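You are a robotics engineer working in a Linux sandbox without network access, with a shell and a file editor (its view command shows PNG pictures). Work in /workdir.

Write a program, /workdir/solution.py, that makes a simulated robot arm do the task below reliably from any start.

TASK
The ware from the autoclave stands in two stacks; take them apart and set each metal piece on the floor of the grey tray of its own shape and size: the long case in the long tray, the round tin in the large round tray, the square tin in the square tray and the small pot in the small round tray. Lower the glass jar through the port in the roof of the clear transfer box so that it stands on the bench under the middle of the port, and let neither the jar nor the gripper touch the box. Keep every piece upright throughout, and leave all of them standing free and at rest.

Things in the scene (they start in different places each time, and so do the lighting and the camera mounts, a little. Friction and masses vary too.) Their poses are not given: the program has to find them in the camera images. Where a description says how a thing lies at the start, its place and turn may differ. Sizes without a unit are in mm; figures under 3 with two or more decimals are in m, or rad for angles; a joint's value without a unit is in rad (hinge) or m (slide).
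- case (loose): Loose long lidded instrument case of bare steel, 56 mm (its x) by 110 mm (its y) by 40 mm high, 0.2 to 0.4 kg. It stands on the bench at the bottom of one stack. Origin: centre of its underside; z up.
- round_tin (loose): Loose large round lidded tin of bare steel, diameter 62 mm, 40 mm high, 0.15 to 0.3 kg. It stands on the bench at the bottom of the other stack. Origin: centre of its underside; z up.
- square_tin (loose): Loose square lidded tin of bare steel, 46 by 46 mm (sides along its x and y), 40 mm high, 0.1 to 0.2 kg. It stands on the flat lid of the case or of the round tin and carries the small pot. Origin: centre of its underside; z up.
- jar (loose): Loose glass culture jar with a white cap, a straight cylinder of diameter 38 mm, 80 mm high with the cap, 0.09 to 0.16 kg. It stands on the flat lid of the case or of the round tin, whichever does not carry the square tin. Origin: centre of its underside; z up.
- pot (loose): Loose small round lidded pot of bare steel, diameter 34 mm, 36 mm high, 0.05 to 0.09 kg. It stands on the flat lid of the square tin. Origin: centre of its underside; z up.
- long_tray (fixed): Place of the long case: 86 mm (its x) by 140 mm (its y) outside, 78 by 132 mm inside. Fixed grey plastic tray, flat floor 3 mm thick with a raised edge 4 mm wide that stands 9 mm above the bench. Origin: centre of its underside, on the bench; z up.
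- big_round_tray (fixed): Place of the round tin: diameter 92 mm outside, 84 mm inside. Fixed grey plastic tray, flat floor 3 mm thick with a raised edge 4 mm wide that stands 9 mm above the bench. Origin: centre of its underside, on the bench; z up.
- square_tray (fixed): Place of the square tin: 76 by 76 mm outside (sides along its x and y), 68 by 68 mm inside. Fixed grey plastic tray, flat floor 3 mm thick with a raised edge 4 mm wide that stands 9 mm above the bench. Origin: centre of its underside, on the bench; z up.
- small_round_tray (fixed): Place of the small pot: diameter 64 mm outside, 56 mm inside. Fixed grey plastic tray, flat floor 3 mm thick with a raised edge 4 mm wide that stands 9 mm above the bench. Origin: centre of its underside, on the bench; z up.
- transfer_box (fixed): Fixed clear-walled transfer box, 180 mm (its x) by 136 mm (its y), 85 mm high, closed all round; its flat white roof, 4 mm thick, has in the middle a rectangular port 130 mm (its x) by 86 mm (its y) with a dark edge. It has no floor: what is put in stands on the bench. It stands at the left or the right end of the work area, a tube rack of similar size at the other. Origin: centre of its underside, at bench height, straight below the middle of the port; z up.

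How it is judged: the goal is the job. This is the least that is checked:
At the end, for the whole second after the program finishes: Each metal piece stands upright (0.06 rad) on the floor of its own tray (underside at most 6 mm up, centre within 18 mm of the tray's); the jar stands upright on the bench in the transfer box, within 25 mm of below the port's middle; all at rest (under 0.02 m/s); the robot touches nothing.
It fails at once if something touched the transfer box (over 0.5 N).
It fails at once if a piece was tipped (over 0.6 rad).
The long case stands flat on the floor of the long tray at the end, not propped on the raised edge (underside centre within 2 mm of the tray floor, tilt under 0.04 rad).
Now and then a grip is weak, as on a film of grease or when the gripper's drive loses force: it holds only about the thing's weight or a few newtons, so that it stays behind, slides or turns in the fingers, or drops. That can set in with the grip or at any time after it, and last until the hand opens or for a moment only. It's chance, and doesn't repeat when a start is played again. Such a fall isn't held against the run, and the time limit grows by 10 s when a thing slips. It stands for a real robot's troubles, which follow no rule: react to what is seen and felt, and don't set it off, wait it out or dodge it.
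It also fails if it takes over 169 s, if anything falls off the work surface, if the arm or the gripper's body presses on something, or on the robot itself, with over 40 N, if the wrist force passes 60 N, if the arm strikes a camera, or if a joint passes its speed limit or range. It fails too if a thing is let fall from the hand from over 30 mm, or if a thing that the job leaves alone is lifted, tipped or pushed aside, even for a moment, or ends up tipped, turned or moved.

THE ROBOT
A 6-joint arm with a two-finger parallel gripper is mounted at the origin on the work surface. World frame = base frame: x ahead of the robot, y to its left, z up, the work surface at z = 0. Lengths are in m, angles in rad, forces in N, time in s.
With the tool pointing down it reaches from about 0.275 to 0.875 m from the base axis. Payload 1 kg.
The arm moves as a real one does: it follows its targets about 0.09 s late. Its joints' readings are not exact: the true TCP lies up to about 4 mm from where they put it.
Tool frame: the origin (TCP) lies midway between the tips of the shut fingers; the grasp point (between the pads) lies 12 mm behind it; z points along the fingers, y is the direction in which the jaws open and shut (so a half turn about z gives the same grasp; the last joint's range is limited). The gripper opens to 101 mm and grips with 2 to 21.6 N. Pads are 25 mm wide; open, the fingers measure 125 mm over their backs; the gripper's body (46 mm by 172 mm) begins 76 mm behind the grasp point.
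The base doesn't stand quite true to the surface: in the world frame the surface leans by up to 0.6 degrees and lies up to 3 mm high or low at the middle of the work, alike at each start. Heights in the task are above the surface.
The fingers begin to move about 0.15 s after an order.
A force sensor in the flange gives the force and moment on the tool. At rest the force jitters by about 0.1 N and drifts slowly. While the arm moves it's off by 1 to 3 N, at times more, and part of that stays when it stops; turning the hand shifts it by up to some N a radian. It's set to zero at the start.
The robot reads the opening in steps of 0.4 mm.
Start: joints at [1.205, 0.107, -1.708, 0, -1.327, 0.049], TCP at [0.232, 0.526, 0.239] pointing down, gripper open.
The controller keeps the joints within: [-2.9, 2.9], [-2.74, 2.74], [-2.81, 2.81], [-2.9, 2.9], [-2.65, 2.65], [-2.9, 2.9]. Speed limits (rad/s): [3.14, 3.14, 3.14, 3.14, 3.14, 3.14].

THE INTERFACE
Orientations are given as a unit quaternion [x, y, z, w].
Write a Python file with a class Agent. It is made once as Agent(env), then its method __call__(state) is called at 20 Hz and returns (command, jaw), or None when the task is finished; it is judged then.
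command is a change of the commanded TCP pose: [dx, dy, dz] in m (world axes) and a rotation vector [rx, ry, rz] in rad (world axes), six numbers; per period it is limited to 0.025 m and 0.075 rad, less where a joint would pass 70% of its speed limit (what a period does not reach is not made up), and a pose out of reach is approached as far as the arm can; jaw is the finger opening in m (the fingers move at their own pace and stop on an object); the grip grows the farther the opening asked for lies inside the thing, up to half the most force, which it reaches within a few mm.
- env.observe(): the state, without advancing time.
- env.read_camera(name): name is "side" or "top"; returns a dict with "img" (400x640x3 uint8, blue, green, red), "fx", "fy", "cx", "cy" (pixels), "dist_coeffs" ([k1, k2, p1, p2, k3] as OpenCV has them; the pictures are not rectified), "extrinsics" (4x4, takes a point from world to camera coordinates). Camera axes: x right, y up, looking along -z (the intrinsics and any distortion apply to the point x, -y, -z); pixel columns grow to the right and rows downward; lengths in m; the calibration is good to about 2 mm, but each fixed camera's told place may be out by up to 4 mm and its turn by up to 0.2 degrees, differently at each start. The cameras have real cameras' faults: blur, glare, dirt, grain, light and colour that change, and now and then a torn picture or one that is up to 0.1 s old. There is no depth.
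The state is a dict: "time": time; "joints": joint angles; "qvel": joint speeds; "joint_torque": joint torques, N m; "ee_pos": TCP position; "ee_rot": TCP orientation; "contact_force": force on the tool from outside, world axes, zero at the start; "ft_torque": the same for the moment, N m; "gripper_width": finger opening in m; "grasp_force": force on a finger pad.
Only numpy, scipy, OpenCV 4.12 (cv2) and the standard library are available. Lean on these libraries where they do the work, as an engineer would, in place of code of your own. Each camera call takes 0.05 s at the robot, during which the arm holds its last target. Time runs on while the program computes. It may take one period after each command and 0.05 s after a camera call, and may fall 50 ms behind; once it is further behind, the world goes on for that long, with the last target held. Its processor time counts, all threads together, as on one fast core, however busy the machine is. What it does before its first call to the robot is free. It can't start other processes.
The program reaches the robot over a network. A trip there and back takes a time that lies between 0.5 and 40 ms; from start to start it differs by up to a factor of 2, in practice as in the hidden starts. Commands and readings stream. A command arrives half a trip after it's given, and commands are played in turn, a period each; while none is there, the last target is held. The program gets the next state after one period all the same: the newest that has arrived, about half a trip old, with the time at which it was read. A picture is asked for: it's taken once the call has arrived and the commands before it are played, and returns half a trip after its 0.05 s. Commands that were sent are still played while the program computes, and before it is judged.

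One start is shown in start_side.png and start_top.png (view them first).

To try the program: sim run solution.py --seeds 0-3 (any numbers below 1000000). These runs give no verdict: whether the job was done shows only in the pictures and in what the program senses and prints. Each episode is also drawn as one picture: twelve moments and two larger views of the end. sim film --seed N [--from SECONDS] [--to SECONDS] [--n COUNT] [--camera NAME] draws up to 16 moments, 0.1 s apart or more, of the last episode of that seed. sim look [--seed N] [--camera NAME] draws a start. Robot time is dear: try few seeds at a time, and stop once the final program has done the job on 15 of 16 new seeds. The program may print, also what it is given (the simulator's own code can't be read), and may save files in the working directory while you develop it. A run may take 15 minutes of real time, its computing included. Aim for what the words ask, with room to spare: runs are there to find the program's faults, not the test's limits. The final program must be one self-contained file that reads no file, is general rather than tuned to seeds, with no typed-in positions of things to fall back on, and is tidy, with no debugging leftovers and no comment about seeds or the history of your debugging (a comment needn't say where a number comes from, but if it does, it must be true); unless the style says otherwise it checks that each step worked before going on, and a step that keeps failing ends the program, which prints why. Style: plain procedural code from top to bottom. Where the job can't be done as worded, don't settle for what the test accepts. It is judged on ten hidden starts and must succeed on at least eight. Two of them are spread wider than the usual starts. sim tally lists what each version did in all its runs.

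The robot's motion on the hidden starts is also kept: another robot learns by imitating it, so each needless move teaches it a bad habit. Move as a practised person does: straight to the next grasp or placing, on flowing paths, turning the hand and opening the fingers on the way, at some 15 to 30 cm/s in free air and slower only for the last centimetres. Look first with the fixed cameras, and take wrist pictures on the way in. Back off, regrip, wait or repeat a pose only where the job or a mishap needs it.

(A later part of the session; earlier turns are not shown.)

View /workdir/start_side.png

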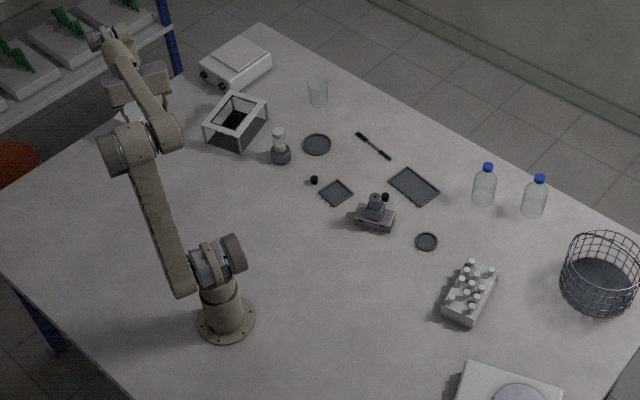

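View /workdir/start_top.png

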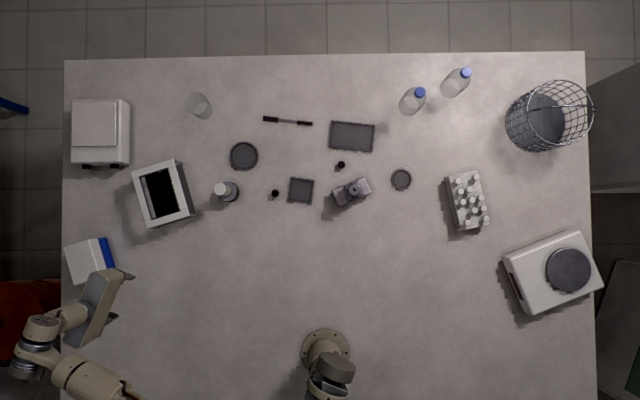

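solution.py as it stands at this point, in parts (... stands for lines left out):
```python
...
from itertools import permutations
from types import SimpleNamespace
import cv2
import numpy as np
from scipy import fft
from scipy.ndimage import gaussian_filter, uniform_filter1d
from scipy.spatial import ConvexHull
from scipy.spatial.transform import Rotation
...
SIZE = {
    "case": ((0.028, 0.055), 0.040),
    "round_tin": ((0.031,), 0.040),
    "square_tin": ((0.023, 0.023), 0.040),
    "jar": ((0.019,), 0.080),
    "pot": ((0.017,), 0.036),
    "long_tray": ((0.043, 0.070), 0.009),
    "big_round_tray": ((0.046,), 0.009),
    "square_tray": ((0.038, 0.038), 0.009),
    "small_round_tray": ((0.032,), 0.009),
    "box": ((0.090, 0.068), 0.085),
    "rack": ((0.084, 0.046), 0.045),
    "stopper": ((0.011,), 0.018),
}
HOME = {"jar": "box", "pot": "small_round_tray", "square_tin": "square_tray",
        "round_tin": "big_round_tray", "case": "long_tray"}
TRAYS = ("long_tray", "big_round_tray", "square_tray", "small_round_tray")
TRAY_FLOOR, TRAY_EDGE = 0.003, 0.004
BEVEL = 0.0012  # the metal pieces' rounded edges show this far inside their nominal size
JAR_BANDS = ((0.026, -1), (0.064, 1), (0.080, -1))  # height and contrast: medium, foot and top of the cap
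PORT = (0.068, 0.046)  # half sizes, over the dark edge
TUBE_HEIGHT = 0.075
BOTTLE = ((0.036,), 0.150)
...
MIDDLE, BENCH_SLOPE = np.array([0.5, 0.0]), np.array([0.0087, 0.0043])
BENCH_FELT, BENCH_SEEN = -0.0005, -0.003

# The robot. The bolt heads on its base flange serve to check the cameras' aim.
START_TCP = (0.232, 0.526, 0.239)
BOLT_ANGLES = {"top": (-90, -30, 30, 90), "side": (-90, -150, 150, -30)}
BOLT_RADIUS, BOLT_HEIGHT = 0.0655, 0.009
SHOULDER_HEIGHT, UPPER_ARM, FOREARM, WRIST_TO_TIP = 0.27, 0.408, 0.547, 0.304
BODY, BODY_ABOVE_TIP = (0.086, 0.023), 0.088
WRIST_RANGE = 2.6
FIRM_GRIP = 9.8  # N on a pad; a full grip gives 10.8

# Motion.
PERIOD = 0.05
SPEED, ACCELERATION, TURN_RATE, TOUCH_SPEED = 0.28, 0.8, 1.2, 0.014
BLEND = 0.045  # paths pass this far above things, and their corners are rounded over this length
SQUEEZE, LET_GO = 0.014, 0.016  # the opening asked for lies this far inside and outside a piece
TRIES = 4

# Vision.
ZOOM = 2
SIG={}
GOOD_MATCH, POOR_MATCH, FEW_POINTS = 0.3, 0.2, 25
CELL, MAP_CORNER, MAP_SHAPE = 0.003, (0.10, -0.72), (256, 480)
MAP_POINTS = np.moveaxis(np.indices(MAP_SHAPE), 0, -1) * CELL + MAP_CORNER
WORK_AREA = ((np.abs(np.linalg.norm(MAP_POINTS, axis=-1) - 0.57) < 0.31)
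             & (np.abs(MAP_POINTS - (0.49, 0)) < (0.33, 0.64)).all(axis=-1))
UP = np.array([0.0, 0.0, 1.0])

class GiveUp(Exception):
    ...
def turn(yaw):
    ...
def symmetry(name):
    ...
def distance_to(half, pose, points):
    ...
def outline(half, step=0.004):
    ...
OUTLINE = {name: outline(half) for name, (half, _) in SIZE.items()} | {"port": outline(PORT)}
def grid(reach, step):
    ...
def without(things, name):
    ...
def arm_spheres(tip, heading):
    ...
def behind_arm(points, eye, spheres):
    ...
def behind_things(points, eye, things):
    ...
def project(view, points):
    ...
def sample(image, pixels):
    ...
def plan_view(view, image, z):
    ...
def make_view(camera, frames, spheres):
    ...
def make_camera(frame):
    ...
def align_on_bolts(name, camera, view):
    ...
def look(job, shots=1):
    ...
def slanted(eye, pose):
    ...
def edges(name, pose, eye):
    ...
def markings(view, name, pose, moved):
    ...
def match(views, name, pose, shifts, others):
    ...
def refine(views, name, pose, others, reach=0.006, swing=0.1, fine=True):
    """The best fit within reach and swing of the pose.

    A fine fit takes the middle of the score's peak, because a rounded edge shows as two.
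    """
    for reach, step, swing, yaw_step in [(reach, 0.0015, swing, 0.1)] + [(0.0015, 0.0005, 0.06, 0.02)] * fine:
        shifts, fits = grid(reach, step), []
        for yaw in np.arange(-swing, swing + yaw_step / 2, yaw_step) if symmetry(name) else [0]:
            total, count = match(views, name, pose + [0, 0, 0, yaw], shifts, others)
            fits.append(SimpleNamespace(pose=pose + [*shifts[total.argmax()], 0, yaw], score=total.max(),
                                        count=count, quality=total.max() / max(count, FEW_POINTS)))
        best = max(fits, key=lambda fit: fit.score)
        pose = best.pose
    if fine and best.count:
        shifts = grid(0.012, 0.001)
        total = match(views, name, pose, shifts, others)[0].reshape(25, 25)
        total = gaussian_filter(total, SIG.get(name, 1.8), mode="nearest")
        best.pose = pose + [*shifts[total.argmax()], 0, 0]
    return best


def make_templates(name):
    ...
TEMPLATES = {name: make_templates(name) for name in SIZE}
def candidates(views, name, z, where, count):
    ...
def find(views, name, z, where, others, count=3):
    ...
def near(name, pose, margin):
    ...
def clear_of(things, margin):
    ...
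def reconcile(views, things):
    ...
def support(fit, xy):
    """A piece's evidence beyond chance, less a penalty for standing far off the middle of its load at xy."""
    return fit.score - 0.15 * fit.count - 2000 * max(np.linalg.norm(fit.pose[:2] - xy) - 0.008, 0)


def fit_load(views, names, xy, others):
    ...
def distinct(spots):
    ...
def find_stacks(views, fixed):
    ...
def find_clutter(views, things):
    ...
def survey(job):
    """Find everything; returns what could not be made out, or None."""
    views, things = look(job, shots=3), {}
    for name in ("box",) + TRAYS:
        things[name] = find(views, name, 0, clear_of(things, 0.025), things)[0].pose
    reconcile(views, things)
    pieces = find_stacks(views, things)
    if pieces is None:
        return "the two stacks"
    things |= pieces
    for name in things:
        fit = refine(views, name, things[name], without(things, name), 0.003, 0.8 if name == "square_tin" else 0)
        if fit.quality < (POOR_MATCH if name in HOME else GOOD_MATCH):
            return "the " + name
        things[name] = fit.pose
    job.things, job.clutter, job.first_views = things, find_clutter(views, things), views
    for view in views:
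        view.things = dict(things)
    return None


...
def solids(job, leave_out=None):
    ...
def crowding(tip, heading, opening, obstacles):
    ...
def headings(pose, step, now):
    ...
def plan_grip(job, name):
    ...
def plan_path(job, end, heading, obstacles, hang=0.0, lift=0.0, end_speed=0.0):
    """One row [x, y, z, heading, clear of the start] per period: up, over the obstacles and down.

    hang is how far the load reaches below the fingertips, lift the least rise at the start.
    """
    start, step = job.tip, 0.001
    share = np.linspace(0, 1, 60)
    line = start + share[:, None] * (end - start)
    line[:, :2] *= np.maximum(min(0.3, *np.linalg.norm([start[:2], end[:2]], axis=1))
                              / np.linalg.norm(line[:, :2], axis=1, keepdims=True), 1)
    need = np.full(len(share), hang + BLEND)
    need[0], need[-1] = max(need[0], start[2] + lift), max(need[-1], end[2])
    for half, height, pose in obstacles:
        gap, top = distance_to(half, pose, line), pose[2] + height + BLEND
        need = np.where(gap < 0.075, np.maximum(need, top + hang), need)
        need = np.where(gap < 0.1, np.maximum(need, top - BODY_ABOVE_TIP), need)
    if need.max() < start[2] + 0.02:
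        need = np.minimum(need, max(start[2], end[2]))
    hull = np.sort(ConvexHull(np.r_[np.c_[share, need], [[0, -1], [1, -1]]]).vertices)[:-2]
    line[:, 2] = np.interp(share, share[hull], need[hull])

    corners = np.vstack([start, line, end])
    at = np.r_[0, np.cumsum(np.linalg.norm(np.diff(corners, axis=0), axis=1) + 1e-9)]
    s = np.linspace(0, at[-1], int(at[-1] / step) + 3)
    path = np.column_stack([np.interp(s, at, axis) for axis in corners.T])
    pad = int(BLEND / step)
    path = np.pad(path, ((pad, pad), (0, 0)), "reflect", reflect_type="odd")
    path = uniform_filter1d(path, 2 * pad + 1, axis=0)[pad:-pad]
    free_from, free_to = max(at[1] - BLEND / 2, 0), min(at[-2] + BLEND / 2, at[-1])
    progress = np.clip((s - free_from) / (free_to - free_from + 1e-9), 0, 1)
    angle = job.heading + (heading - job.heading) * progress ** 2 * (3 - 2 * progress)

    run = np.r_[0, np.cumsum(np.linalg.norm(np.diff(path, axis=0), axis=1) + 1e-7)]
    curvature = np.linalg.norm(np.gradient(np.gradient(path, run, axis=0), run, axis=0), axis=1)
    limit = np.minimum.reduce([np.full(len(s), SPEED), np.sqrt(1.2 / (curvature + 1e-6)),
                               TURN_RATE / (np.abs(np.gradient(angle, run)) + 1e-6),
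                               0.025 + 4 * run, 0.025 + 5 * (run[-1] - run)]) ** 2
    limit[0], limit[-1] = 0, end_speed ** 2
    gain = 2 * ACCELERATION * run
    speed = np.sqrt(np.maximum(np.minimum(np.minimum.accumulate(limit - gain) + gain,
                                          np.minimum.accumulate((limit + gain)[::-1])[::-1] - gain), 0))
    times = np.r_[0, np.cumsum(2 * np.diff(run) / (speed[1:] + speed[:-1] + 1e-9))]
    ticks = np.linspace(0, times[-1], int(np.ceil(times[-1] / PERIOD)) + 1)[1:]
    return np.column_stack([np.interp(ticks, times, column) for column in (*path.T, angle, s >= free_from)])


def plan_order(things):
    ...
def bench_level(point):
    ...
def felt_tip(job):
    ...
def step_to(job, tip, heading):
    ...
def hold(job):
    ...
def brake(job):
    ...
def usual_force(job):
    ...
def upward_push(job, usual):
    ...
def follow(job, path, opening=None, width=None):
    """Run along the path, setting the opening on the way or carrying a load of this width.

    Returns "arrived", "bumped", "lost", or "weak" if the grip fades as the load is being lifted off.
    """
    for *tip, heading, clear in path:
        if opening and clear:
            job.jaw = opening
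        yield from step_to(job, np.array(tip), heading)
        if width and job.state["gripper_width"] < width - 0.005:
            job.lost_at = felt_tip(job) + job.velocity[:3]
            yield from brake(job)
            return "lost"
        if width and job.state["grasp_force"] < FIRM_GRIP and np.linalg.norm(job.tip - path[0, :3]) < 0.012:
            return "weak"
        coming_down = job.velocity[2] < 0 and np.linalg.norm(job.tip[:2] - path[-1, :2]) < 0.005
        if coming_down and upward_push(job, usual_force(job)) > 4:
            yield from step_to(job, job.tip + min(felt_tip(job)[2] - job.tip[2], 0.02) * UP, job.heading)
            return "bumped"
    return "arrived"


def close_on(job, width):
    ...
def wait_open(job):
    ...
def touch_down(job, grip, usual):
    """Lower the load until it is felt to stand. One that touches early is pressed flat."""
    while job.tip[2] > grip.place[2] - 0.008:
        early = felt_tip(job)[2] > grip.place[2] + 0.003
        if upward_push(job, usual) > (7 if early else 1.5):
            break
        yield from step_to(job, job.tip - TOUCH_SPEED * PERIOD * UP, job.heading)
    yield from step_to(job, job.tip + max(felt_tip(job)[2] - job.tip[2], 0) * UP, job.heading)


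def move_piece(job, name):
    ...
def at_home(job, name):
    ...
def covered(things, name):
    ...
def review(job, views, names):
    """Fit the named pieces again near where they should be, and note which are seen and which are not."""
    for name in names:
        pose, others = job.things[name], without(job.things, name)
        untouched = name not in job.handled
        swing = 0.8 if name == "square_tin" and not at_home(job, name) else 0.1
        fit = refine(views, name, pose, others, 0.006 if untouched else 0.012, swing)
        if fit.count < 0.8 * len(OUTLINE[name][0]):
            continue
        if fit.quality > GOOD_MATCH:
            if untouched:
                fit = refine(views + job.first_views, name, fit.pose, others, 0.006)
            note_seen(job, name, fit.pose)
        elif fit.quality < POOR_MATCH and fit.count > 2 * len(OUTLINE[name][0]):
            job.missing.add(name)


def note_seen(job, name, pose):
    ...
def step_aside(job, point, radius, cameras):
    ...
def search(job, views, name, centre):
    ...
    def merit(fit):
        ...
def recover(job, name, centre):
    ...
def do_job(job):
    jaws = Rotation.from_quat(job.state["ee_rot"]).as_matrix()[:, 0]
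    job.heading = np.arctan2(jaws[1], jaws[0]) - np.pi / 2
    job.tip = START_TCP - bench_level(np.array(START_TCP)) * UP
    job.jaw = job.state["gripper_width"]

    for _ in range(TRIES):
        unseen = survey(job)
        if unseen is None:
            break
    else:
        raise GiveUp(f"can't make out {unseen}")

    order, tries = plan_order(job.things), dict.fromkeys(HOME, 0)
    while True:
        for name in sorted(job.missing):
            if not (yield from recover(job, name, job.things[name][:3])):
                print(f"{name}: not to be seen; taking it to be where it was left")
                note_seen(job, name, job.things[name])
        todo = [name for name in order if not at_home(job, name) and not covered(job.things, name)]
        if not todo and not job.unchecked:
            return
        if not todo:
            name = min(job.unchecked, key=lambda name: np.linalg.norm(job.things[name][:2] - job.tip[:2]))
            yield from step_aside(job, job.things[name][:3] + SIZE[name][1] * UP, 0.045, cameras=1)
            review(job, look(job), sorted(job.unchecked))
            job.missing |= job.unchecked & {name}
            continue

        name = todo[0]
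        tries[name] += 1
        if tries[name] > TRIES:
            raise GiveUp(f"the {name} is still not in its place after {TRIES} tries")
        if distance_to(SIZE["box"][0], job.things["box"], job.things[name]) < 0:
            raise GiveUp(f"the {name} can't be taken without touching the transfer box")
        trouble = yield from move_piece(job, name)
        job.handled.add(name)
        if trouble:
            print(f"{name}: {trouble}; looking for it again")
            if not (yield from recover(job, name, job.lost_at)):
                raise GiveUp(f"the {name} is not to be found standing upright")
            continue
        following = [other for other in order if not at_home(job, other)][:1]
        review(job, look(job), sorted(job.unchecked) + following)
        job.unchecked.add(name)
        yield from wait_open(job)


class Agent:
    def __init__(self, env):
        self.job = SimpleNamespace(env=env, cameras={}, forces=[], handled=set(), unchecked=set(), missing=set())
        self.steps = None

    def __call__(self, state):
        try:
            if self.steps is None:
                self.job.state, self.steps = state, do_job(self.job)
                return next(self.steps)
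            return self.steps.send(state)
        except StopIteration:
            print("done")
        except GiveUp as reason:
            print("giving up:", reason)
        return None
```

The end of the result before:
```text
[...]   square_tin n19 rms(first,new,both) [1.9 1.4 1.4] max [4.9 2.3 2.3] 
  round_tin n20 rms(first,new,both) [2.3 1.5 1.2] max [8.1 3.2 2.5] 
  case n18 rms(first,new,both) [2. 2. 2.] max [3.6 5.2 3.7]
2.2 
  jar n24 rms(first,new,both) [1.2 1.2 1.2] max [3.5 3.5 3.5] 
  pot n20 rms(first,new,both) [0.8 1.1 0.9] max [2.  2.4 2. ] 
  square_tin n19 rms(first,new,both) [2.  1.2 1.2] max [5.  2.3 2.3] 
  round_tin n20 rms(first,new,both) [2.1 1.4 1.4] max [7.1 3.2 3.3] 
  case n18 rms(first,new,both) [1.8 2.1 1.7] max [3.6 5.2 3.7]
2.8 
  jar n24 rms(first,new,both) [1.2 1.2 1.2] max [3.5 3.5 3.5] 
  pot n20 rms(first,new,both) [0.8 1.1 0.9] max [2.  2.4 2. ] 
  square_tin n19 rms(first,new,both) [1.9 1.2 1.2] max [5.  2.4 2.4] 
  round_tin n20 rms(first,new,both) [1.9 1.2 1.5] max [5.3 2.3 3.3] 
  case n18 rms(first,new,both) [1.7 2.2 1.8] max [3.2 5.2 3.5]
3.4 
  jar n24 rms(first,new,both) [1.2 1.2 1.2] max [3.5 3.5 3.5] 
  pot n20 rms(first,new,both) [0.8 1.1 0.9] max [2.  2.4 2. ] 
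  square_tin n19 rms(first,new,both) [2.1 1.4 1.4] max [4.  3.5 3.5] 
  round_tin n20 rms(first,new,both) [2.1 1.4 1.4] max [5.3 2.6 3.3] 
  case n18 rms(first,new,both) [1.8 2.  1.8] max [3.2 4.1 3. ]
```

```bash
cd /workdir; python3 - <<'E'
s=open('solution.py').read()
def rep(a,b,n=1):
    global s
    assert s.count(a)==n,(s.count(a),a)
    s=s.replace(a,b)
rep("SIG={}\n","")
rep("SIG.get(name, 1.8)",'1.8 if name == "jar" else 2.6')
rep("WRIST_RANGE = 2.6","WRIST_RANGE = 2.5")
rep("GOOD_MATCH, POOR_MATCH, FEW_POINTS = 0.3, 0.2, 25","GOOD_MATCH, POOR_MATCH, CHANCE_MATCH = 0.3, 0.2, 0.15  # evidence per edge point\nFEW_POINTS = 25")
rep("(POOR_MATCH if name in HOME else GOOD_MATCH)","(CHANCE_MATCH if name in HOME else GOOD_MATCH)")
rep("fit.score - 0.15 * fit.count","fit.score - CHANCE_MATCH * fit.count")
rep("0.006 if untouched else 0.012","0.009 if untouched else 0.012")
rep("usual_force(job)) > 4:","usual_force(job)) > BUMP:")
rep("(7 if early else 1.5)","(PRESS if early else TOUCH)")
rep("TRIES = 4\n","TOUCH, BUMP, PRESS = 1.5, 4.5, 7.0  # N: setting down, meeting something early, pressing a load flat\nTRIES = 4\n")
rep("""        if not todo and not job.unchecked:
            return
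""","""        if not todo and not job.unchecked:
            break
""")
rep("""        job.unchecked.add(name)
        yield from wait_open(job)
""","""        job.unchecked.add(name)
        yield from wait_open(job)

    offsets = {name: np.linalg.norm((job.things[name] - job.things[home])[:2]) for name, home in HOME.items()}
    print("done; off centre:", ", ".join(f"{name} {1000 * offset:.0f} mm" for name, offset in offsets.items()))
""")
rep("""            print("done")
""","""            pass
""")
rep("""    jaws = Rotation.from_quat(job.state["ee_rot"]).as_matrix()[:, 0]
    job.heading = np.arctan2(jaws[1], jaws[0]) - np.pi / 2
""","""    tool_x = Rotation.from_quat(job.state["ee_rot"]).as_matrix()[:, 0]
    job.heading = np.arctan2(tool_x[1], tool_x[0]) - np.pi / 2
""")
rep("""        self.job = SimpleNamespace(env=env, cameras={}, forces=[], handled=set(), unchecked=set(), missing=set())
""","""        # Pieces are "handled" once touched, "unchecked" from being set down until they are seen there,
        # and "missing" when a clear view doesn't show them where they should be.
        self.job = SimpleNamespace(env=env, cameras={}, forces=[], handled=set(), unchecked=set(), missing=set())
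""")
rep("""    start, step = job.tip, 0.001
    share""","""    # The way in the plane: straight, but no nearer to the base than the arm can reach.
    start, step = job.tip, 0.001
    share""")
rep("""    need = np.full(len(share), hang + BLEND)
""","""
    # The height along it: a taut line over the obstacles.
    need = np.full(len(share), hang + BLEND)
""")
rep("""    corners = np.vstack([start, line, end])
""","""    # Round the corners, and turn the hand where it is clear of both ends.
    corners = np.vstack([start, line, end])
""")
rep("""    run = np.r_[0, np.cumsum(np.linalg.norm(np.diff(path""","""    # The timing: as fast as the limits allow, and gentle over the first and last centimetres.
    run = np.r_[0, np.cumsum(np.linalg.norm(np.diff(path""")
open('solution.py','w').write(s)
E
awk 'length>120{print FILENAME": "FNR": "length}' solution.py; wc -l solution.py; sed -n 1,80p solution.py; sed -n '/the survey at the start/,$p' solution.py
```

```text
907 solution.py
"""Unstack the autoclave ware: each metal piece into its tray, the jar into the transfer box.

Things are found by matching their 3-D edges in both fixed cameras. Each piece is then moved on
one rounded arc, set down by touch and checked in the next pictures. A pose is
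[x, y, height of the underside above the bench, yaw]. A heading is the direction of the jaws' travel.
Functions that move the arm are generators, which yield one command per control period.
"""
from itertools import permutations
from types import SimpleNamespace

import cv2
import numpy as np
from scipy import fft
from scipy.ndimage import gaussian_filter, uniform_filter1d
from scipy.spatial import ConvexHull
from scipy.spatial.transform import Rotation

cv2.setNumThreads(1)

# Footprint (half sizes, or the radius alone) and height of each kind of thing.
SIZE = {
    "case": ((0.028, 0.055), 0.040),
    "round_tin": ((0.031,), 0.040),
    "square_tin": ((0.023, 0.023), 0.040),
    "jar": ((0.019,), 0.080),
    "pot": ((0.017,), 0.036),
    "long_tray": ((0.043, 0.070), 0.009),
    "big_round_tray": ((0.046,), 0.009),
    "square_tray": ((0.038, 0.038), 0.009),
    "small_round_tray": ((0.032,), 0.009),
    "box": ((0.090, 0.068), 0.085),
    "rack": ((0.084, 0.046), 0.045),
    "stopper": ((0.011,), 0.018),
}
HOME = {"jar": "box", "pot": "small_round_tray", "square_tin": "square_tray",
        "round_tin": "big_round_tray", "case": "long_tray"}
TRAYS = ("long_tray", "big_round_tray", "square_tray", "small_round_tray")
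TRAY_FLOOR, TRAY_EDGE = 0.003, 0.004
BEVEL = 0.0012  # the metal pieces' rounded edges show this far inside their nominal size
JAR_BANDS = ((0.026, -1), (0.064, 1), (0.080, -1))  # height and contrast: medium, foot and top of the cap
PORT = (0.068, 0.046)  # half sizes, over the dark edge
TUBE_HEIGHT = 0.075
BOTTLE = ((0.036,), 0.150)

# The bench in the base frame: its slope, and its height at MIDDLE to the arm and to the cameras.
MIDDLE, BENCH_SLOPE = np.array([0.5, 0.0]), np.array([0.0087, 0.0043])
BENCH_FELT, BENCH_SEEN = -0.0005, -0.003

# The robot. The bolt heads on its base flange serve to check the cameras' aim.
START_TCP = (0.232, 0.526, 0.239)
BOLT_ANGLES = {"top": (-90, -30, 30, 90), "side": (-90, -150, 150, -30)}
BOLT_RADIUS, BOLT_HEIGHT = 0.0655, 0.009
SHOULDER_HEIGHT, UPPER_ARM, FOREARM, WRIST_TO_TIP = 0.27, 0.408, 0.547, 0.304
BODY, BODY_ABOVE_TIP = (0.086, 0.023), 0.088
WRIST_RANGE = 2.5
FIRM_GRIP = 9.8  # N on a pad; a full grip gives 10.8

# Motion.
PERIOD = 0.05
SPEED, ACCELERATION, TURN_RATE, TOUCH_SPEED = 0.28, 0.8, 1.2, 0.014
BLEND = 0.045  # paths pass this far above things, and their corners are rounded over this length
SQUEEZE, LET_GO = 0.014, 0.016  # the opening asked for lies this far inside and outside a piece
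TOUCH, BUMP, PRESS = 1.5, 4.5, 7.0  # N: setting down, meeting something early, pressing a load flat
TRIES = 4

# Vision.
ZOOM = 2
GOOD_MATCH, POOR_MATCH, CHANCE_MATCH = 0.3, 0.2, 0.15  # evidence per edge point
FEW_POINTS = 25
CELL, MAP_CORNER, MAP_SHAPE = 0.003, (0.10, -0.72), (256, 480)
MAP_POINTS = np.moveaxis(np.indices(MAP_SHAPE), 0, -1) * CELL + MAP_CORNER
WORK_AREA = ((np.abs(np.linalg.norm(MAP_POINTS, axis=-1) - 0.57) < 0.31)
             & (np.abs(MAP_POINTS - (0.49, 0)) < (0.33, 0.64)).all(axis=-1))
UP = np.array([0.0, 0.0, 1.0])


class GiveUp(Exception):
    """The job can't go on; the message says why."""


# ------------------------------------------------------------------ the survey at the start

def reconcile(views, things):
    """Shift the two projections until they agree on the trays; the nearer top camera yields less."""
    gaps = []
    for name in TRAYS:
        top, side = (refine([view], name, things[name], {}, swing=0) for view in views)
        if min(top.quality, side.quality) > 0.5:
            gaps.append(side.pose[:2] - top.pose[:2])
    if len(gaps) >= 2:
        for view, share in zip(views, (-0.3, 0.7)):
            view.matrix[:, 3] += share * view.matrix[:, :2] @ np.median(gaps, axis=0)


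def support(fit, xy):
    """A piece's evidence beyond chance, less a penalty for standing far off the middle of its load at xy."""
    return fit.score - CHANCE_MATCH * fit.count - 2000 * max(np.linalg.norm(fit.pose[:2] - xy) - 0.008, 0)


def fit_load(views, names, xy, others):
    """Fit the pieces that stand on a base near xy, named from the lowest up: evidence and poses."""
    load, z, evidence = {}, SIZE["case"][1], 0
    for name in names:
        load[name] = np.array([*xy, z, 0])
        z += SIZE[name][1]
    for name in reversed(names):
        fit = refine(views, name, load[name], others | without(load, name), 0.0105, 0.8, fine=False)
        evidence += support(fit, load[names[-1]][:2] if name != names[-1] else fit.pose[:2])
        load[name] = fit.pose
    return evidence, load


def distinct(spots):
    """Indices of the spots that don't repeat an earlier one."""
    return [i for i, xy in enumerate(spots) if all(np.linalg.norm(xy - other) > 0.008 for other in spots[:i])]


def find_stacks(views, fixed):
    """Poses of the five pieces: the two stacks that together explain the pictures best."""
    where = clear_of(fixed, 0.02)
    spots = [fit.pose[:2] for name, z in (("pot", 0.08), ("jar", 0.04), ("round_tin", 0), ("case", 0))
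             for fit in find(views, name, z, where, fixed, 6)[:3]]
    spots = [spots[i] for i in distinct(spots)]
    stacks = {}
    for names in (("jar",), ("square_tin", "pot")):
        loads = sorted((fit_load(views, names, xy, fixed) for xy in spots), key=lambda load: -load[0])
        for i in distinct([load[names[0]][:2] for _, load in loads])[:3]:
            evidence, load = loads[i]
            for base, swing in (("case", np.pi / 2), ("round_tin", 0)):
                pose = np.array([*load[names[0]][:2], 0, 0])
                fit = refine(views, base, pose, fixed | load, 0.012, swing, fine=False)
                stack = (evidence + support(fit, pose[:2]), load | {base: fit.pose})
                stacks.setdefault((base, names[0]), []).append(stack)
    pairs = [(a[0] + b[0], a[1] | b[1]) for on_case, on_tin in permutations(("jar", "square_tin"))
             for a in stacks["case", on_case] for b in stacks["round_tin", on_tin]
             if distance_to(SIZE["case"][0], a[1]["case"], b[1]["round_tin"]) > 0.025]
    return max(pairs, key=lambda pair: pair[0])[1] if pairs else None


def find_clutter(views, things):
    """Footprint, height and pose of what must be left alone: the rack, stoppers and bottles."""
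    free = clear_of(things, 0.04) & (MAP_POINTS[..., 1] * np.sign(things["box"][1]) < -0.25)
    detail = sum(np.linalg.norm(plan_view(view, view.slope, TUBE_HEIGHT), axis=-1) for view in views)
    detail = cv2.GaussianBlur(detail * clear_of(things, 0.015), (0, 0), 0.03 / CELL) * free
    rack = find(views, "rack", 0, detail > 0.85 * detail.max(), things)[0].pose
    clutter = [(tuple(np.add(SIZE["rack"][0], 0.005)), TUBE_HEIGHT, rack)]
    stoppers = find(views, "stopper", 0, clear_of(things | {"rack": rack}, 0.008), things, 8)
    clutter += [(*SIZE["stopper"], fit.pose) for fit in stoppers if fit.quality > 0.4]
    yellow = plan_view(views[0], views[0].yellow, BOTTLE[1])
    caps = (yellow < np.median(yellow) - 0.25) & ~near("box", things["box"], 0.04)
    _, _, stats, centres = cv2.connectedComponentsWithStats(caps.astype(np.uint8))
    for (column, row), area in zip(centres[1:], stats[1:, cv2.CC_STAT_AREA]):
        if 30 < area < 200:
            clutter.append((*BOTTLE, np.array([*MAP_POINTS[int(row), int(column)], 0, 0])))
    return clutter


def survey(job):
    """Find everything; returns what could not be made out, or None."""
    views, things = look(job, shots=3), {}
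    for name in ("box",) + TRAYS:
        things[name] = find(views, name, 0, clear_of(things, 0.025), things)[0].pose
    reconcile(views, things)
    pieces = find_stacks(views, things)
    if pieces is None:
        return "the two stacks"
    things |= pieces
    for name in things:
        fit = refine(views, name, things[name], without(things, name), 0.003, 0.8 if name == "square_tin" else 0)
        if fit.quality < (CHANCE_MATCH if name in HOME else GOOD_MATCH):
            return "the " + name
        things[name] = fit.pose
    job.things, job.clutter, job.first_views = things, find_clutter(views, things), views
    for view in views:
        view.things = dict(things)
    return None


# ------------------------------------------------------------------ planning

def solids(job, leave_out=None):
    """Footprint, height and pose of everything on the bench."""
    return [(*SIZE[name], pose) for name, pose in without(job.things, leave_out).items()] + job.clutter


def crowding(tip, heading, opening, obstacles):
    """A cost that grows as the fingers or the gripper's body come within 2 cm of an obstacle."""
    parts = (((opening / 2 + 0.012, 0.0125), 0), ((opening / 2 + 0.025, 0.0125), 0.06), (BODY, BODY_ABOVE_TIP))
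    points = np.vstack([outline(half, 0.012)[0] + z * UP for half, z in parts]) @ turn(heading).T + tip
    cost = 0
    for half, height, pose in obstacles:
        gaps = np.hypot(np.maximum(distance_to(half, pose, points), 0),
                        np.maximum(points[:, 2] - pose[2] - height, 0))
        cost += 3 * (max(0.02 - gaps.min(), 0) / 0.01) ** 2
    return cost


def headings(pose, step, now):
    """The headings that fit the pose and keep the last joint within its range."""
    options = pose[3] + step * np.arange(-48, 49) if step else now + np.pi / 12 * np.arange(-12, 13)
    return options[np.abs(np.arctan2(pose[1], pose[0]) - options - np.pi / 2) < WRIST_RANGE]


def plan_grip(job, name):
    """How to take and leave the piece, with little turning and with room for the hand."""
    pose, home = job.things[name], job.things[HOME[name]]
    width, floor = 2 * SIZE[name][0][0], 0 if name == "jar" else TRAY_FLOOR
    around = [solid for solid in solids(job, name) if solid[1] > 0.01]
    at_pick = [s for s in around if -0.005 < distance_to(s[0], s[2], pose) < 0.12]
    at_place = [s for s in around if -0.005 < distance_to(s[0], s[2], home) < 0.12]
    picks = headings(pose, symmetry(name), job.heading)
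    places = headings(home, symmetry(HOME[name]), job.heading)
    plans = []
    for lift, slack, penalty in ((0, 0.026, 0), (0.008, 0.02, 4)):
        hang = (0.038 if name == "jar" else 0.013) + lift
        pick, place = pose[:3] + hang * UP, home[:3] + (floor + hang) * UP
        cost = (penalty + 0.6 * np.abs(picks - job.heading)[:, None] + np.abs(places - picks[:, None])
                + np.array([crowding(pick, h, width + slack, at_pick) for h in picks])[:, None]
                + np.array([crowding(place, h, width + LET_GO, at_place) for h in places]))
        i, j = np.unravel_index(cost.argmin(), cost.shape)
        plans.append(SimpleNamespace(cost=cost.min(), pick=pick, place=place, pick_heading=picks[i],
                                     place_heading=places[j], hang=hang, width=width, opening=width + slack))
    return min(plans, key=lambda plan: plan.cost)


def plan_path(job, end, heading, obstacles, hang=0.0, lift=0.0, end_speed=0.0):
    """One row [x, y, z, heading, clear of the start] per period: up, over the obstacles and down.

    hang is how far the load reaches below the fingertips, lift the least rise at the start.
    """
    # The way in the plane: straight, but no nearer to the base than the arm can reach.
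    start, step = job.tip, 0.001
    share = np.linspace(0, 1, 60)
    line = start + share[:, None] * (end - start)
    line[:, :2] *= np.maximum(min(0.3, *np.linalg.norm([start[:2], end[:2]], axis=1))
                              / np.linalg.norm(line[:, :2], axis=1, keepdims=True), 1)

    # The height along it: a taut line over the obstacles.
    need = np.full(len(share), hang + BLEND)
    need[0], need[-1] = max(need[0], start[2] + lift), max(need[-1], end[2])
    for half, height, pose in obstacles:
        gap, top = distance_to(half, pose, line), pose[2] + height + BLEND
        need = np.where(gap < 0.075, np.maximum(need, top + hang), need)
        need = np.where(gap < 0.1, np.maximum(need, top - BODY_ABOVE_TIP), need)
    if need.max() < start[2] + 0.02:
        need = np.minimum(need, max(start[2], end[2]))
    hull = np.sort(ConvexHull(np.r_[np.c_[share, need], [[0, -1], [1, -1]]]).vertices)[:-2]
    line[:, 2] = np.interp(share, share[hull], need[hull])

    # Round the corners, and turn the hand where it is clear of both ends.
    corners = np.vstack([start, line, end])
    at = np.r_[0, np.cumsum(np.linalg.norm(np.diff(corners, axis=0), axis=1) + 1e-9)]
    s = np.linspace(0, at[-1], int(at[-1] / step) + 3)
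    path = np.column_stack([np.interp(s, at, axis) for axis in corners.T])
    pad = int(BLEND / step)
    path = np.pad(path, ((pad, pad), (0, 0)), "reflect", reflect_type="odd")
    path = uniform_filter1d(path, 2 * pad + 1, axis=0)[pad:-pad]
    free_from, free_to = max(at[1] - BLEND / 2, 0), min(at[-2] + BLEND / 2, at[-1])
    progress = np.clip((s - free_from) / (free_to - free_from + 1e-9), 0, 1)
    angle = job.heading + (heading - job.heading) * progress ** 2 * (3 - 2 * progress)

    # The timing: as fast as the limits allow, and gentle over the first and last centimetres.
    run = np.r_[0, np.cumsum(np.linalg.norm(np.diff(path, axis=0), axis=1) + 1e-7)]
    curvature = np.linalg.norm(np.gradient(np.gradient(path, run, axis=0), run, axis=0), axis=1)
    limit = np.minimum.reduce([np.full(len(s), SPEED), np.sqrt(1.2 / (curvature + 1e-6)),
                               TURN_RATE / (np.abs(np.gradient(angle, run)) + 1e-6),
                               0.025 + 4 * run, 0.025 + 5 * (run[-1] - run)]) ** 2
    limit[0], limit[-1] = 0, end_speed ** 2
    gain = 2 * ACCELERATION * run
    speed = np.sqrt(np.maximum(np.minimum(np.minimum.accumulate(limit - gain) + gain,
                                          np.minimum.accumulate((limit + gain)[::-1])[::-1] - gain), 0))
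    times = np.r_[0, np.cumsum(2 * np.diff(run) / (speed[1:] + speed[:-1] + 1e-9))]
    ticks = np.linspace(0, times[-1], int(np.ceil(times[-1] / PERIOD)) + 1)[1:]
    return np.column_stack([np.interp(ticks, times, column) for column in (*path.T, angle, s >= free_from)])


def plan_order(things):
    """The two tall pieces first, then the rest by the shortest way."""
    under = min(("case", "round_tin"), key=lambda base: np.linalg.norm((things[base] - things["square_tin"])[:2]))
    orders = [("jar", "pot") + rest for rest in permutations(("square_tin", "case", "round_tin"))
              if rest.index("square_tin") < rest.index(under)]
    return min(orders, key=lambda order: sum(np.linalg.norm((things[HOME[a]] - things[b])[:2])
                                             for a, b in zip(order, order[1:])))


# ------------------------------------------------------------------ moving

def bench_level(point):
    return BENCH_FELT + (point[:2] - MIDDLE) @ BENCH_SLOPE


def felt_tip(job):
    return job.state["ee_pos"] - bench_level(job.state["ee_pos"]) * UP


def step_to(job, tip, heading):
    """Command one period."""
    shift = tip - job.tip + (bench_level(tip) - bench_level(job.tip)) * UP
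    command = np.r_[shift, 0, 0, heading - job.heading]
    job.velocity, job.tip, job.heading = np.r_[tip - job.tip, command[5]], np.array(tip), heading
    job.state = yield command, job.jaw
    job.forces.append(job.state["contact_force"][2])


def hold(job):
    yield from step_to(job, job.tip, job.heading)


def brake(job):
    velocity = job.velocity
    for share in (0.7, 0.4, 0.15, 0):
        yield from step_to(job, job.tip + share * velocity[:3], job.heading + share * velocity[3])


def usual_force(job):
    return np.median(job.forces[-20:-2] or [0])


def upward_push(job, usual):
    """The upward force beyond the usual one that has lasted for two readings."""
    return min(job.forces[-2:]) - usual


def follow(job, path, opening=None, width=None):
    """Run along the path, setting the opening on the way or carrying a load of this width.

    Returns "arrived", "bumped", "lost", or "weak" if the grip fades as the load is being lifted off.
    """
    for *tip, heading, clear in path:
        if opening and clear:
            job.jaw = opening
        yield from step_to(job, np.array(tip), heading)
        if width and job.state["gripper_width"] < width - 0.005:
            job.lost_at = felt_tip(job) + job.velocity[:3]
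            yield from brake(job)
            return "lost"
        if width and job.state["grasp_force"] < FIRM_GRIP and np.linalg.norm(job.tip - path[0, :3]) < 0.012:
            return "weak"
        coming_down = job.velocity[2] < 0 and np.linalg.norm(job.tip[:2] - path[-1, :2]) < 0.005
        if coming_down and upward_push(job, usual_force(job)) > BUMP:
            yield from step_to(job, job.tip + min(felt_tip(job)[2] - job.tip[2], 0.02) * UP, job.heading)
            return "bumped"
    return "arrived"


def close_on(job, width):
    """Shut the fingers; true if they come to rest on something of this width."""
    job.jaw, readings = width - SQUEEZE, []
    for _ in range(30):
        yield from hold(job)
        readings.append(job.state["gripper_width"])
        if len(readings) > 5 and np.ptp(readings[-3:]) < 0.0005 and readings[-1] < readings[0] - 0.002:
            break
    return abs(readings[-1] - width) < 0.004 and job.state["grasp_force"] > 1


def wait_open(job):
    for _ in range(30):
        if job.state["gripper_width"] > job.jaw - 0.003:
            return
        yield from hold(job)
    raise GiveUp("the fingers do not open")


def touch_down(job, grip, usual):
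    """Lower the load until it is felt to stand. One that touches early is pressed flat."""
    while job.tip[2] > grip.place[2] - 0.008:
        early = felt_tip(job)[2] > grip.place[2] + 0.003
        if upward_push(job, usual) > (PRESS if early else TOUCH):
            break
        yield from step_to(job, job.tip - TOUCH_SPEED * PERIOD * UP, job.heading)
    yield from step_to(job, job.tip + max(felt_tip(job)[2] - job.tip[2], 0) * UP, job.heading)


def move_piece(job, name):
    """Take the piece to its place and start to open the fingers. Returns what went wrong, or None."""
    grip = plan_grip(job, name)
    job.lost_at = grip.pick
    approach = plan_path(job, grip.pick, grip.pick_heading, solids(job))
    if (yield from follow(job, approach, opening=grip.opening)) != "arrived":
        return "the fingers met something on the way down"

    carry = plan_path(job, grip.place + 0.001 * UP, grip.place_heading, solids(job, name), hang=grip.hang,
                      lift=SIZE[name][1] - grip.hang + 0.03, end_speed=TOUCH_SPEED)
    for _ in range(TRIES):
        if not (yield from close_on(job, grip.width)):
            job.jaw = grip.opening
            return f"the fingers shut to {1000 * job.state['gripper_width']:.0f} mm"
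        outcome = yield from follow(job, carry, width=grip.width)
        if outcome != "weak":
            break
        print(f"{name}: the grip feels weak; gripping again")
        for tip in np.linspace(job.tip, grip.pick, 4)[1:]:
            yield from step_to(job, tip, grip.pick_heading)
        job.jaw = grip.width + LET_GO
        yield from wait_open(job)
    else:
        raise GiveUp(f"the grip on the {name} stays weak")
    if outcome == "lost":
        job.jaw = grip.opening
        return "it slipped from the fingers"

    yield from touch_down(job, grip, usual_force(job))
    job.jaw = grip.width + LET_GO
    yield from hold(job)
    job.things[name] = np.array([*grip.place[:2], grip.place[2] - grip.hang, job.heading])
    return None


# ------------------------------------------------------------------ checking and recovering

def at_home(job, name):
    """Whether the piece stands under the port, or on its tray's floor clear of the edge."""
    pose, home = job.things[name], job.things[HOME[name]]
    if name == "jar":
        return np.linalg.norm(pose[:2] - home[:2]) < 0.02 and pose[2] < 0.01
    rim = OUTLINE[name][0] @ turn(pose[3]).T + pose[:3]
    return distance_to(SIZE[HOME[name]][0], home, rim).max() < -TRAY_EDGE - 0.003 and pose[2] < 0.01


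def covered(things, name):
    pose = things[name]
    return any(things[other][2] > pose[2] + 0.02 and distance_to(SIZE[name][0], pose, things[other]) < 0
               for other in HOME)


def review(job, views, names):
    """Fit the named pieces again near where they should be, and note which are seen and which are not."""
    for name in names:
        pose, others = job.things[name], without(job.things, name)
        untouched = name not in job.handled
        swing = 0.8 if name == "square_tin" and not at_home(job, name) else 0.1
        fit = refine(views, name, pose, others, 0.009 if untouched else 0.012, swing)
        if fit.count < 0.8 * len(OUTLINE[name][0]):
            continue
        if fit.quality > GOOD_MATCH:
            if untouched:
                fit = refine(views + job.first_views, name, fit.pose, others, 0.006)
            note_seen(job, name, fit.pose)
        elif fit.quality < POOR_MATCH and fit.count > 2 * len(OUTLINE[name][0]):
            job.missing.add(name)


def note_seen(job, name, pose):
    job.things[name] = pose
    job.missing.discard(name)
    job.unchecked.discard(name)


def step_aside(job, point, radius, cameras):
    """Take the hand to the nearest place from which that many cameras see this far round the point."""
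    ring = np.vstack([point, point + outline((radius,), 0.03)[0]])
    spots = np.pad(grid(0.32, 0.04), ((0, 0), (0, 1))) + [*job.tip[:2], max(job.tip[2], 0.14)]
    spots = spots[(np.abs(np.linalg.norm(spots[:, :2], axis=1) - 0.52) < 0.2) & (spots[:, 0] > 0.2)]
    for spot in sorted(spots, key=lambda spot: np.linalg.norm(spot - job.tip)):
        heading = min(headings(np.r_[spot, 0], 0, job.heading), key=lambda h: abs(h - job.heading))
        spheres = arm_spheres(spot, heading)
        if sum(not behind_arm(ring, c.eye, spheres).any() for c in job.cameras.values()) >= cameras:
            for half, height, pose in solids(job):
                if distance_to(half, pose, spot) < 0.075:
                    spot[2] = max(spot[2], pose[2] + height + BLEND)
            if np.linalg.norm(spot - job.tip) > 0.002:
                yield from follow(job, plan_path(job, spot, heading, solids(job)))
            break
    for _ in range(3):
        yield from hold(job)


def search(job, views, name, centre):
    """The best fit near the centre of a piece that stands on the bench, in a tray or on another piece.

    What already looked like the piece in the first pictures, where it wasn't, counts for nothing.
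    """
    others = without(job.things, name)
    pieces = {other: pose for other, pose in others.items() if other in HOME}
    around = np.linalg.norm(MAP_POINTS - centre[:2], axis=-1) < 0.18
    fits = [refine(views, name, job.things[name], others, 0.015, 0.8, fine=False)]
    fits += find(views, name, 0, around & clear_of(pieces, 0.01), others, 10)
    for other, pose in pieces.items():
        fits += find(views, name, pose[2] + SIZE[other][1], around & near(other, pose, 0), others, 2)

    def merit(fit):
        novelty = 1
        if np.linalg.norm((fit.pose - job.first_views[0].things[name])[:3]) > 0.025:
            before = refine(job.first_views, name, fit.pose, others, 0.0015, 0, fine=False)
            novelty = 1 - np.clip(before.quality / max(fit.quality, 0.01), 0, 1) ** 2
        return novelty * (fit.score - 0.1 * fit.count) - 150 * np.linalg.norm(fit.pose[:2] - centre[:2])

    best = max(fits, key=merit)
    stayed = np.linalg.norm((best.pose - job.things[name])[:3]) < 0.015
    if merit(best) < 5 or best.quality < (POOR_MATCH if stayed else GOOD_MATCH):
        return None
    if best.pose[2] == 0 and any(distance_to(SIZE[tray][0], others[tray], best.pose) < 0 for tray in TRAYS):
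        best.pose[2] = TRAY_FLOOR
    return refine(views, name, best.pose, others, 0.003)


def recover(job, name, centre):
    """Find a piece again that may not be where it was thought to be; true if it is found."""
    yield from wait_open(job)
    stayed = np.linalg.norm(centre[:2] - job.things[name][:2]) < 0.025
    point = job.things[name][:3] if stayed else centre * [1, 1, 0]
    for radius in (0.045, 0.12) if stayed else (0.09, 0.15):
        yield from step_aside(job, point, radius, cameras=2)
        views = look(job, shots=3)
        fit = search(job, views, name, centre)
        if fit:
            note_seen(job, name, fit.pose)
            job.handled.add(name)
            review(job, views, [other for other in HOME if other != name])
            return True
    return False


# ------------------------------------------------------------------ the job

def do_job(job):
    tool_x = Rotation.from_quat(job.state["ee_rot"]).as_matrix()[:, 0]
    job.heading = np.arctan2(tool_x[1], tool_x[0]) - np.pi / 2
    job.tip = START_TCP - bench_level(np.array(START_TCP)) * UP
    job.jaw = job.state["gripper_width"]

    for _ in range(TRIES):
        unseen = survey(job)
        if unseen is None:
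            break
    else:
        raise GiveUp(f"can't make out {unseen}")

    order, tries = plan_order(job.things), dict.fromkeys(HOME, 0)
    while True:
        for name in sorted(job.missing):
            if not (yield from recover(job, name, job.things[name][:3])):
                print(f"{name}: not to be seen; taking it to be where it was left")
                note_seen(job, name, job.things[name])
        todo = [name for name in order if not at_home(job, name) and not covered(job.things, name)]
        if not todo and not job.unchecked:
            break
        if not todo:
            name = min(job.unchecked, key=lambda name: np.linalg.norm(job.things[name][:2] - job.tip[:2]))
            yield from step_aside(job, job.things[name][:3] + SIZE[name][1] * UP, 0.045, cameras=1)
            review(job, look(job), sorted(job.unchecked))
            job.missing |= job.unchecked & {name}
            continue

        name = todo[0]
        tries[name] += 1
        if tries[name] > TRIES:
            raise GiveUp(f"the {name} is still not in its place after {TRIES} tries")
        if distance_to(SIZE["box"][0], job.things["box"], job.things[name]) < 0:
            raise GiveUp(f"the {name} can't be taken without touching the transfer box")
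        trouble = yield from move_piece(job, name)
        job.handled.add(name)
        if trouble:
            print(f"{name}: {trouble}; looking for it again")
            if not (yield from recover(job, name, job.lost_at)):
                raise GiveUp(f"the {name} is not to be found standing upright")
            continue
        following = [other for other in order if not at_home(job, other)][:1]
        review(job, look(job), sorted(job.unchecked) + following)
        job.unchecked.add(name)
        yield from wait_open(job)

    offsets = {name: np.linalg.norm((job.things[name] - job.things[home])[:2]) for name, home in HOME.items()}
    print("done; off centre:", ", ".join(f"{name} {1000 * offset:.0f} mm" for name, offset in offsets.items()))


class Agent:
    def __init__(self, env):
        # Pieces are "handled" once touched, "unchecked" from being set down until they are seen there,
        # and "missing" when a clear view doesn't show them where they should be.
        self.job = SimpleNamespace(env=env, cameras={}, forces=[], handled=set(), unchecked=set(), missing=set())
        self.steps = None

    def __call__(self, state):
        try:
            if self.steps is None:
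                self.job.state, self.steps = state, do_job(self.job)
                return next(self.steps)
            return self.steps.send(state)
        except StopIteration:
            pass
        except GiveUp as reason:
            print("giving up:", reason)
        return None
```

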